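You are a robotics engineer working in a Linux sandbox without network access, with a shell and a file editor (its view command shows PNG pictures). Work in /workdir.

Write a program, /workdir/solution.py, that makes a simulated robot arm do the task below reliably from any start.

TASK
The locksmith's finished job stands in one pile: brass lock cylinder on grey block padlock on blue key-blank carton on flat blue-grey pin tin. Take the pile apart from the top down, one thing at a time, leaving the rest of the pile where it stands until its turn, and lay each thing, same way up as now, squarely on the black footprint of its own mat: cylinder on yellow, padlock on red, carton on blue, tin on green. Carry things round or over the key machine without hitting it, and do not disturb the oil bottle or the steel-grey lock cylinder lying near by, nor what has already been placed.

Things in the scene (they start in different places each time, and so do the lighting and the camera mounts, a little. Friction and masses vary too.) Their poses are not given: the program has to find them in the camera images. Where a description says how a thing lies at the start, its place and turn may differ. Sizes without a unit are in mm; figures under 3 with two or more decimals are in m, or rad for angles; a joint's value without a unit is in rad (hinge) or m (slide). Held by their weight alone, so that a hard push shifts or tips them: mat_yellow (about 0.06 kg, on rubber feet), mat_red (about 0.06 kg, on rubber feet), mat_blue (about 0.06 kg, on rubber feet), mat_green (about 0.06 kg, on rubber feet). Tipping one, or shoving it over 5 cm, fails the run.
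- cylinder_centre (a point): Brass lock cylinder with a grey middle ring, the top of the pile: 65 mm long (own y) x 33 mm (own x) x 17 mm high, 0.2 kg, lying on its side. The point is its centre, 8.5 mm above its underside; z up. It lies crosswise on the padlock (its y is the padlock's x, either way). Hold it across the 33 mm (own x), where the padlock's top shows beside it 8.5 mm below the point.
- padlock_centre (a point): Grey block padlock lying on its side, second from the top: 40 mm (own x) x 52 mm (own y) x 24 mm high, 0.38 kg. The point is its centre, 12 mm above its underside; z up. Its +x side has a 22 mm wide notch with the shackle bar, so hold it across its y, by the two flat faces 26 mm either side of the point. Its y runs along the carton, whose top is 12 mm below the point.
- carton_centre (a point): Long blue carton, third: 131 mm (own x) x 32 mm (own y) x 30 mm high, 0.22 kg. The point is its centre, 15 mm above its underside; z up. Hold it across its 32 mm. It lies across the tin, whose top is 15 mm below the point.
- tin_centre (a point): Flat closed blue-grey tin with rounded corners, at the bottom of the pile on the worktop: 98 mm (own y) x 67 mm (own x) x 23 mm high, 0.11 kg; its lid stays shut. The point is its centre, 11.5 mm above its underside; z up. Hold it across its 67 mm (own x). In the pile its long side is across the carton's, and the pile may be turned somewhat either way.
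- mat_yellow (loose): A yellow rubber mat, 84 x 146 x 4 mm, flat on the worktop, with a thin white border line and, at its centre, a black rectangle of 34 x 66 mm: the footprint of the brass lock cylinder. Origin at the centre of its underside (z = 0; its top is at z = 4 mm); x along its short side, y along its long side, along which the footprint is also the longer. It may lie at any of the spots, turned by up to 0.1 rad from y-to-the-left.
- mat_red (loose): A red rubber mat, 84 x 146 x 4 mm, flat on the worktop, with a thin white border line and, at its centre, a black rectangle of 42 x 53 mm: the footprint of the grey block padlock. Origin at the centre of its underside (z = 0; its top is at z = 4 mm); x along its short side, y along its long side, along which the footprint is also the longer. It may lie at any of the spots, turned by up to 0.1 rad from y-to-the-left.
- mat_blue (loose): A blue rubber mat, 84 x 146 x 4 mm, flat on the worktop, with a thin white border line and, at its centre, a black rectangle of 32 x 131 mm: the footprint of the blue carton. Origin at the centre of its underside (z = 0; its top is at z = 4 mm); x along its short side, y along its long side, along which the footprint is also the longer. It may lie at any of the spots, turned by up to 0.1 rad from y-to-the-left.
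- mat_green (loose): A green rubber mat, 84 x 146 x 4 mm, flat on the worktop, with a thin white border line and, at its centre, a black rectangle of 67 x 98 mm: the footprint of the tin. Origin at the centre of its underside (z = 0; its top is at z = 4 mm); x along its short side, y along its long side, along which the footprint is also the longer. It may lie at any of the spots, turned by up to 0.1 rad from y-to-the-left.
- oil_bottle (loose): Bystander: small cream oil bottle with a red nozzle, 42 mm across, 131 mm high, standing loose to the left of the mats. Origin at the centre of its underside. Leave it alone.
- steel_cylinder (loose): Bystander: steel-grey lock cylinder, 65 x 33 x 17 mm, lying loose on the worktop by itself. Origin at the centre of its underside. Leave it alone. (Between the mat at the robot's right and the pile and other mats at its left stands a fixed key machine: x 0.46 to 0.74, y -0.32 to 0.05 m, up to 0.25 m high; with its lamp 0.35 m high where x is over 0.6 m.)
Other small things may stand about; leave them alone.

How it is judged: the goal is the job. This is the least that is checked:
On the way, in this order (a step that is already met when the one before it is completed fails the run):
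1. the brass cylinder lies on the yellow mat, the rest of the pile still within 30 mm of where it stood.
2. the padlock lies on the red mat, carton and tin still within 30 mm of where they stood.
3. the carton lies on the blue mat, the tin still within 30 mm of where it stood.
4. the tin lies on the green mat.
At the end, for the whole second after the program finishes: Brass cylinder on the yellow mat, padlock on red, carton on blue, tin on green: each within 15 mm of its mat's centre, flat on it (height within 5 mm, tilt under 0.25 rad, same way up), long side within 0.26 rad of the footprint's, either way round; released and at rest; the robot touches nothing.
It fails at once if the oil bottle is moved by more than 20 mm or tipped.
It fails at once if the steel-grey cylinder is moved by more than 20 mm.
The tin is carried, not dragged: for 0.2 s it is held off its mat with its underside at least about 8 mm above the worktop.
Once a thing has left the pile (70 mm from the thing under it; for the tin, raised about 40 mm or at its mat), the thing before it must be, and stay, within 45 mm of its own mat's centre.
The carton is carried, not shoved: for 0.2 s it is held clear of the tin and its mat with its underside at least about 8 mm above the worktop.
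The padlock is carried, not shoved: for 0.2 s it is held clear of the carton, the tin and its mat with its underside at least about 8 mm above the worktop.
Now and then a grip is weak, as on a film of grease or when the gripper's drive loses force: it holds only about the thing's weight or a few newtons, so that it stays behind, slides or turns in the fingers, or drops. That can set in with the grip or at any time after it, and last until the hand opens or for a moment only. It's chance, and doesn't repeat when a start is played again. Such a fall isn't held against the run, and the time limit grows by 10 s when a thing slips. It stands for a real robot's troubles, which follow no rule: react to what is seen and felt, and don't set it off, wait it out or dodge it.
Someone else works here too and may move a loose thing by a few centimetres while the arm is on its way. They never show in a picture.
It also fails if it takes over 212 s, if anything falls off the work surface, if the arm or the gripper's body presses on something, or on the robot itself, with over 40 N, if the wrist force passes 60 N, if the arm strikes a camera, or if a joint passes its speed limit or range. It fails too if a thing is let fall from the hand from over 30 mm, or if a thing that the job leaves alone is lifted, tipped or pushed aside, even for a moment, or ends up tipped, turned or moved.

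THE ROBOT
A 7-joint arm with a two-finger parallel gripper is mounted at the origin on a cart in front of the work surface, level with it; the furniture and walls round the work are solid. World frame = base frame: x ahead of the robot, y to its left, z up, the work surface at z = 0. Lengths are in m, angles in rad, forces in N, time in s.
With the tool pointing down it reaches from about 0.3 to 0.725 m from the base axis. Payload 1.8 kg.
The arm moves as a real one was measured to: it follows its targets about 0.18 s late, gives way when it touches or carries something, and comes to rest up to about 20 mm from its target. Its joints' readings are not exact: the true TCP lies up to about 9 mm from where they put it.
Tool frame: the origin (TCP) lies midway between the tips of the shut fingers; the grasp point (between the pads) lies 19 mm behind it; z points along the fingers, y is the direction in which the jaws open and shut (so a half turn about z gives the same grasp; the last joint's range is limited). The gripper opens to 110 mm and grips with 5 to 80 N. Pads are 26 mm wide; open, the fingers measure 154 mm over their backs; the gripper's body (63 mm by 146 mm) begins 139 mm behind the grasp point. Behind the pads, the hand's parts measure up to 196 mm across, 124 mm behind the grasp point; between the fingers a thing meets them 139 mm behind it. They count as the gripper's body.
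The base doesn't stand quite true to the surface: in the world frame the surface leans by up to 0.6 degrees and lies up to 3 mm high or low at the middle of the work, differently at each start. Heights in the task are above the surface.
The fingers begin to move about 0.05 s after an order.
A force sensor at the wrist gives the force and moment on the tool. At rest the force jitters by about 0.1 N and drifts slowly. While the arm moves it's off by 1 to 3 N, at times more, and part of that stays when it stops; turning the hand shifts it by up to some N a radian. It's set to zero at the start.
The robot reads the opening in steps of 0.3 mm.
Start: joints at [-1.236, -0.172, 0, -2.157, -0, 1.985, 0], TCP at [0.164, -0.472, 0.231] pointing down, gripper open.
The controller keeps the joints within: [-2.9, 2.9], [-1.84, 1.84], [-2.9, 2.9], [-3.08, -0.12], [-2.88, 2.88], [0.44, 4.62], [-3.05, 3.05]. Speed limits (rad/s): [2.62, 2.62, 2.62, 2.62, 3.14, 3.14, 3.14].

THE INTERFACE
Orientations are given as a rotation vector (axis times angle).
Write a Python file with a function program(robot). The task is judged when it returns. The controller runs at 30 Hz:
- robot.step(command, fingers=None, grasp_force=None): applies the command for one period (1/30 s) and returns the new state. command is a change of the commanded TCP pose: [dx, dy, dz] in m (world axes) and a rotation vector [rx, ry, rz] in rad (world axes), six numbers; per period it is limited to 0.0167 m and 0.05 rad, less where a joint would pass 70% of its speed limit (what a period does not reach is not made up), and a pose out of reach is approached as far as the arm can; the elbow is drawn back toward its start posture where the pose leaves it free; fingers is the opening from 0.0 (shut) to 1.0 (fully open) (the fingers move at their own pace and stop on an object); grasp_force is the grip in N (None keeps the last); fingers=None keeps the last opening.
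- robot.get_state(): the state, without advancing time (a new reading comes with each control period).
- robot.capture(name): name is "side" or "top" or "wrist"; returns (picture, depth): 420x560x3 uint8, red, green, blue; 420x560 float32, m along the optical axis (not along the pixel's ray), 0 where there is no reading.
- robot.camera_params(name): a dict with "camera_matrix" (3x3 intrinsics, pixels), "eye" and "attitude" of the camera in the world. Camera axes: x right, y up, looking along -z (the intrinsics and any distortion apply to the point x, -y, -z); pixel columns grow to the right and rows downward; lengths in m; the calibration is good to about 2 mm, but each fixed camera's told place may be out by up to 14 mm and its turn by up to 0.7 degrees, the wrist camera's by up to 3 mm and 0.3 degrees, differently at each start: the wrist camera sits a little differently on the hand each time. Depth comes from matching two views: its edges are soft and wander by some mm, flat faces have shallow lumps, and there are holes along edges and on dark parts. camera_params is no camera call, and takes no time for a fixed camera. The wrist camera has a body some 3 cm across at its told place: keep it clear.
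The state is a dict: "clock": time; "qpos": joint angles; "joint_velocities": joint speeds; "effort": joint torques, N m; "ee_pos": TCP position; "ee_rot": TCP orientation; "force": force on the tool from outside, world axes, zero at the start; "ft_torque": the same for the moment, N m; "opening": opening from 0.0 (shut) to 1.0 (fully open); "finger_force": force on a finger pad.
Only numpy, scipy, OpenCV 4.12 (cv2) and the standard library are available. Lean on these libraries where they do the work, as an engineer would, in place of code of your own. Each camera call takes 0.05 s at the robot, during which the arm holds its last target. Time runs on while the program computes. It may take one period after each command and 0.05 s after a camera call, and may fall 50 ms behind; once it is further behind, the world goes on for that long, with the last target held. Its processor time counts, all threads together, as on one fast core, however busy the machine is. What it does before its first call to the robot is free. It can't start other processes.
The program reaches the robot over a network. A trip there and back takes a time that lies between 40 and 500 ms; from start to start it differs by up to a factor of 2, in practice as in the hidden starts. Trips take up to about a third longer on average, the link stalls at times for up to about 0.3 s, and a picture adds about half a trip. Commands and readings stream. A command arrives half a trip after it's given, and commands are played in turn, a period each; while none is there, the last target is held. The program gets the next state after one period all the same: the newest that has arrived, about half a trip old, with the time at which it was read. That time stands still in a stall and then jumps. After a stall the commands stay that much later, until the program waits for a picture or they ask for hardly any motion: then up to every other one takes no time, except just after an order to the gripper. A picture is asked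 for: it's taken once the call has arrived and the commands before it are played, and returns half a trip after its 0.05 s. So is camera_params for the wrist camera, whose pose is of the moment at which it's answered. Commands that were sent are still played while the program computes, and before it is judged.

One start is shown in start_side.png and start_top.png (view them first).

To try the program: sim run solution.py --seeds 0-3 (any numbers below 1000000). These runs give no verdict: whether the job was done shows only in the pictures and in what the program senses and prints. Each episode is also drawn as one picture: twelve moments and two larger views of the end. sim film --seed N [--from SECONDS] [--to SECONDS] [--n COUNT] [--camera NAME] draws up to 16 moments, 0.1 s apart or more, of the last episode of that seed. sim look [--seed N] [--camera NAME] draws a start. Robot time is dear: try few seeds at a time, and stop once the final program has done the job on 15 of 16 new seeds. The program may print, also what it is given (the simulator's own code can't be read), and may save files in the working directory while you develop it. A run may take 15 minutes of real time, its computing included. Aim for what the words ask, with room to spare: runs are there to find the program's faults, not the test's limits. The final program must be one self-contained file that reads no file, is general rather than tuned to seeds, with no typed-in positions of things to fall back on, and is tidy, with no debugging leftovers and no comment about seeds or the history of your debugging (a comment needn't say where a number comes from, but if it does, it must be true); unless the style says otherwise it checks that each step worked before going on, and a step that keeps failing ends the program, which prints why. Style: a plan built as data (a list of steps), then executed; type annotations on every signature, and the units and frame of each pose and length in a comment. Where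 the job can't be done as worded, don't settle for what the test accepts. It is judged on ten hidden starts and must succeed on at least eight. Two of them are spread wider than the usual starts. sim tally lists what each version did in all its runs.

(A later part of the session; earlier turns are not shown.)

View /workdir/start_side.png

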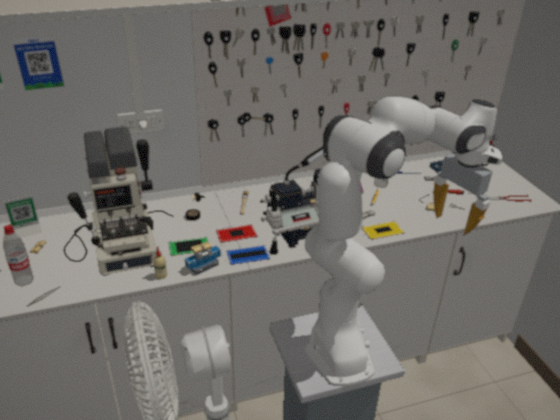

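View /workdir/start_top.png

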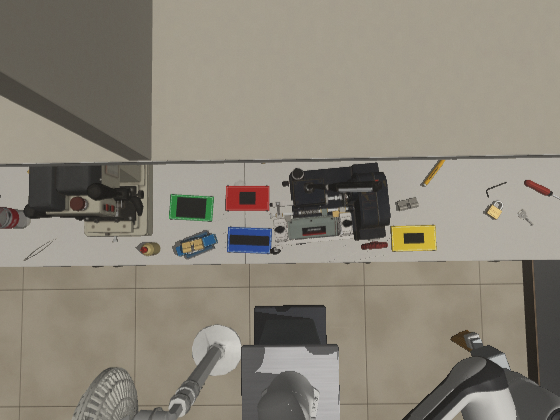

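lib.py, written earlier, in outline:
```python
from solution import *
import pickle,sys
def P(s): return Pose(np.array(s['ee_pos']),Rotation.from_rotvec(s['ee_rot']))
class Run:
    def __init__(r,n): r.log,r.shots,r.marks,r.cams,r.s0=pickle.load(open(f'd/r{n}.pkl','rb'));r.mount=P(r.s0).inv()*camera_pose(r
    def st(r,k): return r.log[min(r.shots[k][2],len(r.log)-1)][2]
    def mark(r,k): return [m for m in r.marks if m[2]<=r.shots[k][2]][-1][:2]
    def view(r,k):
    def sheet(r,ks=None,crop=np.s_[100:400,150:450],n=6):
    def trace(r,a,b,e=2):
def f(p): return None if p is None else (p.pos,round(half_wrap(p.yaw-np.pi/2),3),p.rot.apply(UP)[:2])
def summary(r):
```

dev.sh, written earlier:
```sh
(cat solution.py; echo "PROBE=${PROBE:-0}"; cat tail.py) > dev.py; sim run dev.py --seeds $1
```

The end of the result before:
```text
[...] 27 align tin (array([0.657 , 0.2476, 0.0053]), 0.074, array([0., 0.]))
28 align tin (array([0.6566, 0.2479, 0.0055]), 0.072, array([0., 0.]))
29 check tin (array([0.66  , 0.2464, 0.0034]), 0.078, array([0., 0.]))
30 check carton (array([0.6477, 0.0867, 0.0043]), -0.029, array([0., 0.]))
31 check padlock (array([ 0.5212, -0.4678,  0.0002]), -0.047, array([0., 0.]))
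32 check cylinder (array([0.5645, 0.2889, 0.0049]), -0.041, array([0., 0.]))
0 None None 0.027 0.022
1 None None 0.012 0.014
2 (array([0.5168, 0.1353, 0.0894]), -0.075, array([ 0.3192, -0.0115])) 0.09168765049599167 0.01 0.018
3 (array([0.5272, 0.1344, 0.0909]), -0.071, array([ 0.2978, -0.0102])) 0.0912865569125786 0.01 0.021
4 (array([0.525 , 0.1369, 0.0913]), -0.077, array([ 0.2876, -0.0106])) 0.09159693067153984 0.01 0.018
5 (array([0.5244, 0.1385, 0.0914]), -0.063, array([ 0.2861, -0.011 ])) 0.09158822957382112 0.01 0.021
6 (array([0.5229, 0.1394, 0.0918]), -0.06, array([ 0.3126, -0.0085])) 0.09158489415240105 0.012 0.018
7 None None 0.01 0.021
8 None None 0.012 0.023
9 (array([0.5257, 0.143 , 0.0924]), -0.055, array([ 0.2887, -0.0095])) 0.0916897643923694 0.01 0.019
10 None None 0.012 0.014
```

```bash
cd /workdir; PROBE=1 bash dev.sh 22,36,29
```

```text
seed 22: ran (165.81 s, 0.17 s of it while the program computed)
  peaks (forces smoothed over 0.04 s; joint_speed as a share of its limit): {'wrist_N': 33.64, 'joint_speed': 0.51}
  printed:
     29.5 s: the cylinder lies 2.2 mm and 0.010 rad off its footprint, +0.7 mm in height
     57.5 s: check padlock failed: it lies 18.4 mm and 0.014 rad off its footprint, +0.3 mm in height
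     83.7 s: the padlock lies 1.8 mm and 0.034 rad off its footprint, +0.7 mm in height
    112.1 s: the carton lies 1.1 mm and 0.004 rad off its footprint, +1.3 mm in height
    136.8 s: the tin lies 0.5 mm and 0.007 rad off its footprint, +1.4 mm in height
    143.5 s: the carton lies 1.5 mm and 0.002 rad off its footprint, +1.3 mm in height
    148.8 s: the padlock lies 2.2 mm and 0.034 rad off its footprint, +0.7 mm in height
    153.2 s: the cylinder lies 2.0 mm and 0.004 rad off its footprint, +0.8 mm in height
    probe mm -0.2
    All four things lie on their mats.
    d/r53843.pkl
seed 36: ran (121.1 s, 0.07 s of it while the program computed)
  peaks (forces smoothed over 0.04 s; joint_speed as a share of its limit): {'wrist_N': 5.56, 'joint_speed': 0.54}
  printed:
     30.3 s: the cylinder lies 1.0 mm and 0.003 rad off its footprint, +0.8 mm in height
     50.5 s: the padlock lies 1.8 mm and 0.006 rad off its footprint, +0.8 mm in height
     72.0 s: the carton lies 2.7 mm and 0.001 rad off its footprint, +1.3 mm in height
     97.9 s: the tin lies 2.2 mm and 0.001 rad off its footprint, +1.5 mm in height
    105.8 s: the carton lies 3.1 mm and 0.007 rad off its footprint, +1.4 mm in height
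    108.8 s: the padlock lies 1.9 mm and 0.004 rad off its footprint, +0.8 mm in height
    111.6 s: the cylinder lies 0.8 mm and 0.005 rad off its footprint, +0.8 mm in height
    probe mm 1.6
    All four things lie on their mats.
    d/r32801.pkl
seed 29: ran (121.26 s, 0.11 s of it while the program computed)
  peaks (forces smoothed over 0.04 s; joint_speed as a share of its limit): {'wrist_N': 6.09, 'joint_speed': 0.61}
  printed:
     23.4 s: the cylinder lies 3.4 mm and 0.002 rad off its footprint, +0.9 mm in height
     44.6 s: the padlock lies 2.3 mm and 0.002 rad off its footprint, +0.7 mm in height
     69.0 s: the carton lies 0.5 mm and 0.008 rad off its footprint, +1.4 mm in height
     94.1 s: the tin lies 1.9 mm and 0.015 rad off its footprint, +1.4 mm in height
    100.1 s: the carton lies 1.1 mm and 0.017 rad off its footprint, +1.4 mm in height
    104.9 s: the padlock lies 1.9 mm and 0.013 rad off its footprint, +0.6 mm in height
    108.9 s: the cylinder lies 3.4 mm and 0.004 rad off its footprint, +0.9 mm in height
    probe mm -1.8
    All four things lie on their mats.
    d/r53278.pkl
seed 22 drawn, picture: /workdir/pics/film_7_22.png
seed 29 drawn, picture: /workdir/pics/film_7_29.png
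seed 36 drawn, picture: /workdir/pics/film_7_36.png
3 run
```

```bash
cd /workdir; python3 -c "
from lib import *
r=Run(53843);summary(r);ks=[k for k in range(1,len(r.shots)) if r.mark(k)[1]=='padlock'];r.sheet([1,2]+ks[:14],np.s_[:,60:],4);r.trace(41,57,6)"
```

View /workdir/m.png

```text
locate   cylinder 0.4 +6.9 Fmax 3.8 open 73.0 ff 0
grasp    cylinder 7.3 +5.8 Fmax 1.9 open 29.6 ff 18
lift     cylinder 13.1 +2.0 Fmax 2.9 open 29.6 ff 18
carry    cylinder 15.1 +4.9 Fmax 4.7 open 29.6 ff 18
align    cylinder 20.0 +4.2 Fmax 2.9 open 29.6 ff 18
lay      cylinder 24.3 +3.5 Fmax 4.7 open 46.5 ff 2
check    cylinder 27.8 +1.7 Fmax 4.7 open 73.0 ff 0
locate   padlock 29.5 +3.0 Fmax 2.6 open 92.0 ff 0
grasp    padlock 32.6 +4.6 Fmax 1.4 open 49.8 ff 30
lift     padlock 37.2 +2.0 Fmax 4.9 open 49.8 ff 30
carry    padlock 39.3 +1.8 Fmax 12.7 open 49.8 ff 30
align    padlock 41.1 +4.2 Fmax 23.8 open 49.8 ff 30
lay      padlock 45.4 +8.7 Fmax 26.3 open 66.3 ff 12
check    padlock 54.1 +3.8 Fmax 41.0 open 91.7 ff 13
locate   padlock 57.9 +2.9 Fmax 26.4 open 91.7 ff 10
grasp    padlock 60.9 +8.9 Fmax 23.4 open 37.3 ff 30
lift     padlock 69.8 +2.1 Fmax 5.1 open 37.3 ff 30
carry    padlock 72.0 +0.8 Fmax 5.2 open 37.3 ff 30
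align    padlock 73.1 +0.3 Fmax 4.5 open 37.3 ff 30
lay      padlock 73.5 +4.4 Fmax 4.7 open 54.4 ff 0
check    padlock 77.9 +5.8 Fmax 31.0 open 91.7 ff 14
locate   carton 83.8 +4.8 Fmax 31.1 open 72.1 ff 0
grasp    carton 88.6 +5.2 Fmax 2.6 open 29.0 ff 30
lift     carton 93.9 +2.0 Fmax 3.4 open 29.0 ff 30
carry    carton 95.9 +5.2 Fmax 3.9 open 29.0 ff 30
align    carton 101.1 +4.5 Fmax 3.4 open 29.0 ff 30
lay      carton 105.6 +4.0 Fmax 3.8 open 45.8 ff 1
check    carton 109.6 +2.5 Fmax 3.7 open 72.1 ff 0
locate   tin 112.1 +2.5 Fmax 2.7 open 107.0 ff 0
grasp    tin 114.6 +6.4 Fmax 2.3 open 63.9 ff 25
lift     tin 121.1 +2.0 Fmax 1.9 open 63.9 ff 25
carry    tin 123.1 +5.0 Fmax 4.1 open 63.9 ff 25
align    tin 128.1 +3.9 Fmax 2.0 open 63.9 ff 25
lay      tin 132.1 +2.3 Fmax 3.9 open 80.7 ff 1
check    tin 134.5 +2.3 Fmax 3.5 open 107.0 ff 0
check    carton 136.8 +6.6 Fmax 3.3 open 72.1 ff 0
check    padlock 143.5 +5.2 Fmax 30.9 open 91.7 ff 14
check    cylinder 148.8 +4.4 Fmax 31.0 open 73.0 ff 0
withdraw None 153.3 +11.0 Fmax 6.3 open 10.1 ff 0
41.04 [506.4 109.2  57. ] [-0.036 -0.011] [ 0.8 -1.7 -5.1] cmd 0.0 open 49.8 ff 30.0
41.58 [508.4 108.6  56.5] [-0.026 -0.007] [ 0.1 -0.  -4.4] cmd 0.0 open 49.8 ff 30.0
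41.77 [508.1 108.7  56.3] [-0.026 -0.007] [ 0.4 -0.5 -4.2] cmd 0.0 open 49.8 ff 30.0
41.97 [508.8 107.3  56.4] [-0.025 -0.006] [-2.   8.4 -4. ] cmd 0.0 open 49.8 ff 30.0
42.17 [511.7 107.2  53.9] [-0.016 -0.004] [-1.5  6.8 -1.8] cmd 0.0 open 49.8 ff 30.0
42.38 [513.7 107.3  40.3] [-0.012 -0.005] [-0.1  6.  -2.6] cmd 0.0 open 49.8 ff 30.0
42.58 [513.1 107.2  34.3] [-0.015 -0.006] [-0.2  6.1 -3.7] cmd 0.0 open 49.8 ff 30.0
42.77 [513.6 107.5  34.3] [-0.014 -0.004] [-2.8  9.9 -2.3] cmd 0.0 open 49.8 ff 30.0
42.97 [516.9 108.9  33.2] [-0.004  0.004] [-3.1 13.7 -0.8] cmd 0.0 open 49.8 ff 30.0
43.17 [521.5 110.1  30. ] [0.007 0.01 ] [-3.  18.2  0.7] cmd 0.0 open 49.8 ff 30.0
43.37 [523.9 110.5  26.6] [0.013 0.011] [-3.4 21.9  2.5] cmd 0.0 open 49.8 ff 30.0
43.58 [524.1 110.6  25.4] [0.013 0.012] [-2.7 22.9  3.1] cmd 0.0 open 49.8 ff 30.0
43.77 [524.  110.6  24.4] [0.011 0.012] [-2.9 22.4  3.1] cmd 0.0 open 49.8 ff 30.0
43.98 [523.8 110.6  22.4] [0.008 0.011] [-2.4 22.   2.3] cmd 0.0 open 49.8 ff 30.0
44.17 [524.  110.7  20.5] [0.006 0.011] [-2.2 21.4  2.2] cmd 0.0 open 49.8 ff 30.0
44.38 [524.6 110.2  19.7] [0.005 0.008] [-2.  20.4  1.6] cmd 0.0 open 49.8 ff 30.0
44.57 [524.9 109.3  19.4] [0.006 0.003] [-1.6 20.1  0.9] cmd 0.0 open 49.8 ff 30.0
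45.10 [524.9 108.9  19.2] [0.006 0.001] [-1.8 20.1  0.9] cmd 0.0 open 49.8 ff 30.0
45.30 [524.9 108.9  19.2] [0.006 0.001] [-1.7 20.1  0.9] cmd 0.0 open 49.8 ff 30.0
45.50 [524.9 108.9  19.2] [0.006 0.001] [-2.  20.2  1.1] cmd 0.0 open 49.8 ff 30.0
45.68 [524.9 108.9  19.2] [0.006 0.001] [-2.2 20.2  1.3] cmd 0.0 open 49.8 ff 30.0
45.90 [524.5 108.7  19.1] [0.005 0.   ] [-1.7 20.6  1.7] cmd 0.0 open 49.8 ff 30.0
46.09 [524.2 108.4  19. ] [ 0.004 -0.001] [-0.7 20.4  1.5] cmd 0.0 open 49.8 ff 30.0
46.30 [523.9 108.3  18.9] [ 0.003 -0.001] [-0.2 20.7  1.6] cmd 0.0 open 49.8 ff 30.0
46.50 [523.8 108.4  18.9] [ 0.003 -0.001] [ 0.6 20.6  1.5] cmd 0.0 open 49.8 ff 30.0
46.70 [523.7 108.5  18.9] [ 0.003 -0.   ] [ 1.  20.7  1.1] cmd 0.0 open 49.8 ff 30.0
46.89 [523.6 108.5  18.8] [ 0.002 -0.   ] [ 1.8 20.4  1.1] cmd 0.0 open 49.8 ff 30.0
47.10 [522.8 108.5  18.3] [ 0.001 -0.   ] [ 2.4 20.5  0.6] cmd 0.0 open 49.8 ff 30.0
47.30 [521.2 108.3  17.3] [-0.002 -0.001] [ 2.7 20.5  0.3] cmd 0.0 open 49.8 ff 30.0
47.49 [519.9 108.2  16.5] [-0.004 -0.001] [ 2.6 20.4  0.2] cmd 0.0 open 49.8 ff 30.0
47.70 [519.3 108.2  16.1] [-0.005 -0.001] [ 2.5 20.4  0.4] cmd 0.0 open 49.8 ff 30.0
47.89 [519.3 108.2  16.1] [-0.005 -0.001] [ 2.1 20.5  0.6] cmd 0.0 open 49.8 ff 30.0
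48.10 [519.2 108.2  16.1] [-0.005 -0.001] [ 1.9 20.7  0.9] cmd 0.0 open 49.8 ff 30.0
48.30 [519.2 108.3  16. ] [-0.005 -0.001] [ 2.  20.8  0.8] cmd 0.0 open 49.8 ff 30.0
48.49 [519.2 108.3  16. ] [-0.005 -0.   ] [ 2.  20.9  0.9] cmd 0.0 open 49.8 ff 30.0
48.69 [519.  108.3  16. ] [-0.005 -0.   ] [ 2.3 20.8  0.7] cmd 0.0 open 49.8 ff 30.0
48.89 [518.9 108.3  15.9] [-0.005 -0.   ] [ 2.3 20.9  0.9] cmd 0.0 open 49.8 ff 30.0
49.08 [518.9 108.3  15.9] [-0.006 -0.   ] [ 2.3 21.2  0.9] cmd 0.0 open 49.8 ff 30.0
49.30 [519.  108.3  15.8] [-0.005 -0.   ] [ 1.8 21.   0.9] cmd 0.0 open 49.8 ff 30.0
49.50 [519.7 108.3  15.7] [-0.002 -0.   ] [ 1.2 21.3  1.3] cmd 0.0 open 49.8 ff 30.0
49.69 [520.1 108.4  15.5] [-0. -0.] [ 1.6 21.3  1.2] cmd 0.0 open 49.8 ff 30.0
49.90 [520.1 108.4  15.4] [0.001 0.   ] [ 1.4 21.3  1.4] cmd 0.0 open 49.8 ff 30.0
50.10 [520.1 108.4  15.4] [0. 0.] [ 1.5 21.4  1.3] cmd 0.0 open 49.8 ff 30.0
50.30 [520.  108.4  15.4] [0. 0.] [ 1.4 21.4  1.3] cmd 0.0 open 49.8 ff 30.0
50.50 [520.  108.4  15.3] [0. 0.] [ 1.3 21.4  1.6] cmd 0.0 open 49.8 ff 30.0
50.70 [520.  108.4  15.3] [0. 0.] [ 1.1 21.4  1.8] cmd 0.0 open 49.8 ff 30.0
50.90 [519.8 108.4  15. ] [-0.  0.] [ 0.7 21.3  1.5] cmd 0.0 open 49.8 ff 30.0
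51.09 [519.4 108.4  14.5] [-0.001 -0.   ] [ 0.5 21.2  1.8] cmd 0.0 open 49.8 ff 30.0
51.30 [519.2 108.3  14.1] [-0.002 -0.   ] [ 0.2 21.   1.6] cmd 0.0 open 49.8 ff 30.0
51.50 [519.2 108.3  13.9] [-0.002 -0.   ] [-0.2 21.1  2.1] cmd 0.0 open 49.8 ff 30.0
51.70 [519.3 108.4  13.6] [-0.001 -0.   ] [-0.8 21.   2.4] cmd 0.0 open 49.8 ff 30.0
51.90 [519.4 108.4  13.4] [-0.001 -0.   ] [-1.1 20.9  2.7] cmd 0.0 open 49.8 ff 30.0
52.10 [519.4 108.4  13.1] [-0.001 -0.   ] [-1.4 20.9  2.7] cmd 0.0 open 49.8 ff 30.0
52.30 [519.5 108.4  11.3] [-0.001 -0.   ] [-1.2 21.   1.9] cmd 0.0 open 49.8 ff 30.0
52.50 [519.2 108.4   7.2] [-0.002 -0.001] [-1.2 21.   2.3] cmd 0.0 open 49.8 ff 30.0
52.70 [519.2 108.3   5. ] [-0.002 -0.001] [-1.3 21.1  2.3] cmd 0.0 open 49.8 ff 30.0
52.89 [519.2 108.3   5. ] [-0.002 -0.001] [-1.6 21.2  2.7] cmd 0.0 open 49.8 ff 30.0
53.10 [519.2 108.3   5. ] [-0.002 -0.001] [-2.3 21.2  3.1] cmd 0.0 open 49.8 ff 30.0
53.30 [519.2 108.4   5. ] [-0.002 -0.001] [-2.9 21.3  4.3] cmd 0.0 open 49.8 ff 30.0
53.49 [519.2 108.4   5. ] [-0.002 -0.001] [-3.5 21.2  5.6] cmd 53.1 open 49.8 ff 30.0
53.70 [519.4 108.4   5. ] [-0.002 -0.001] [-4.3 21.1  6.6] cmd 62.9 open 50.7 ff 13.9
53.90 [519.8 112.4   5.1] [0.002 0.002] [-5.4 23.1  5.1] cmd 67.8 open 59.0 ff 12.5
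54.10 [519.7 116.7   5.3] [0.004 0.005] [-5.1 24.3  5.2] cmd 67.8 open 66.9 ff 12.9
54.30 [519.7 116.9   5.3] [0.004 0.005] [-5.  24.8  5.2] cmd 67.8 open 67.5 ff 13.4
54.50 [519.8 117.    5.5] [0.004 0.005] [-4.  24.3 -0.8] cmd 67.8 open 67.5 ff 13.3
54.69 [520.  117.1   9.1] [0.001 0.006] [ -3.   23.1 -12.2] cmd 67.8 open 67.5 ff 12.0
54.90 [524.7 113.4  51.2] [-0.004  0.013] [-1.4 16.6 -6.5] cmd 67.8 open 67.5 ff 8.4
55.10 [527.2 112.2  89. ] [0.011 0.018] [-0.1 21.1 -8.7] cmd 92.0 open 67.5 ff 10.9
55.30 [525.4 124.2  92.9] [0.012 0.027] [-0.1 27.8 -6.1] cmd 92.0 open 90.2 ff 13.6
55.50 [525.2 125.1  92.9] [0.012 0.027] [-0.4 27.  -5. ] cmd 92.0 open 91.7 ff 13.4
55.70 [524.7 125.2  93.2] [0.01  0.026] [  2.8  25.2 -10.3] cmd 92.0 open 91.7 ff 12.3
55.89 [521.8 124.2  96.1] [-0.001  0.021] [ 0.9 23.9 -9.8] cmd 92.0 open 91.7 ff 11.8
56.09 [517.6 122.2 104. ] [-0.011  0.01 ] [ 0.4 22.9 -9.7] cmd 92.0 open 91.7 ff 11.2
56.30 [515.9 120.9 112.9] [-0.009  0.007] [-0.7 20.7 -6.2] cmd 92.0 open 91.7 ff 9.9
56.50 [517.9 118.9 121.9] [0.003 0.001] [-0.8 19.  -4.5] cmd 92.0 open 91.7 ff 9.0
56.70 [519.2 117.9 124.6] [ 0.009 -0.001] [-0.6 20.1 -3.4] cmd 92.0 open 91.7 ff 9.3
56.89 [519.  117.8 124.3] [ 0.008 -0.001] [-0.5 20.8  0.4] cmd 92.0 open 91.7 ff 10.0
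```

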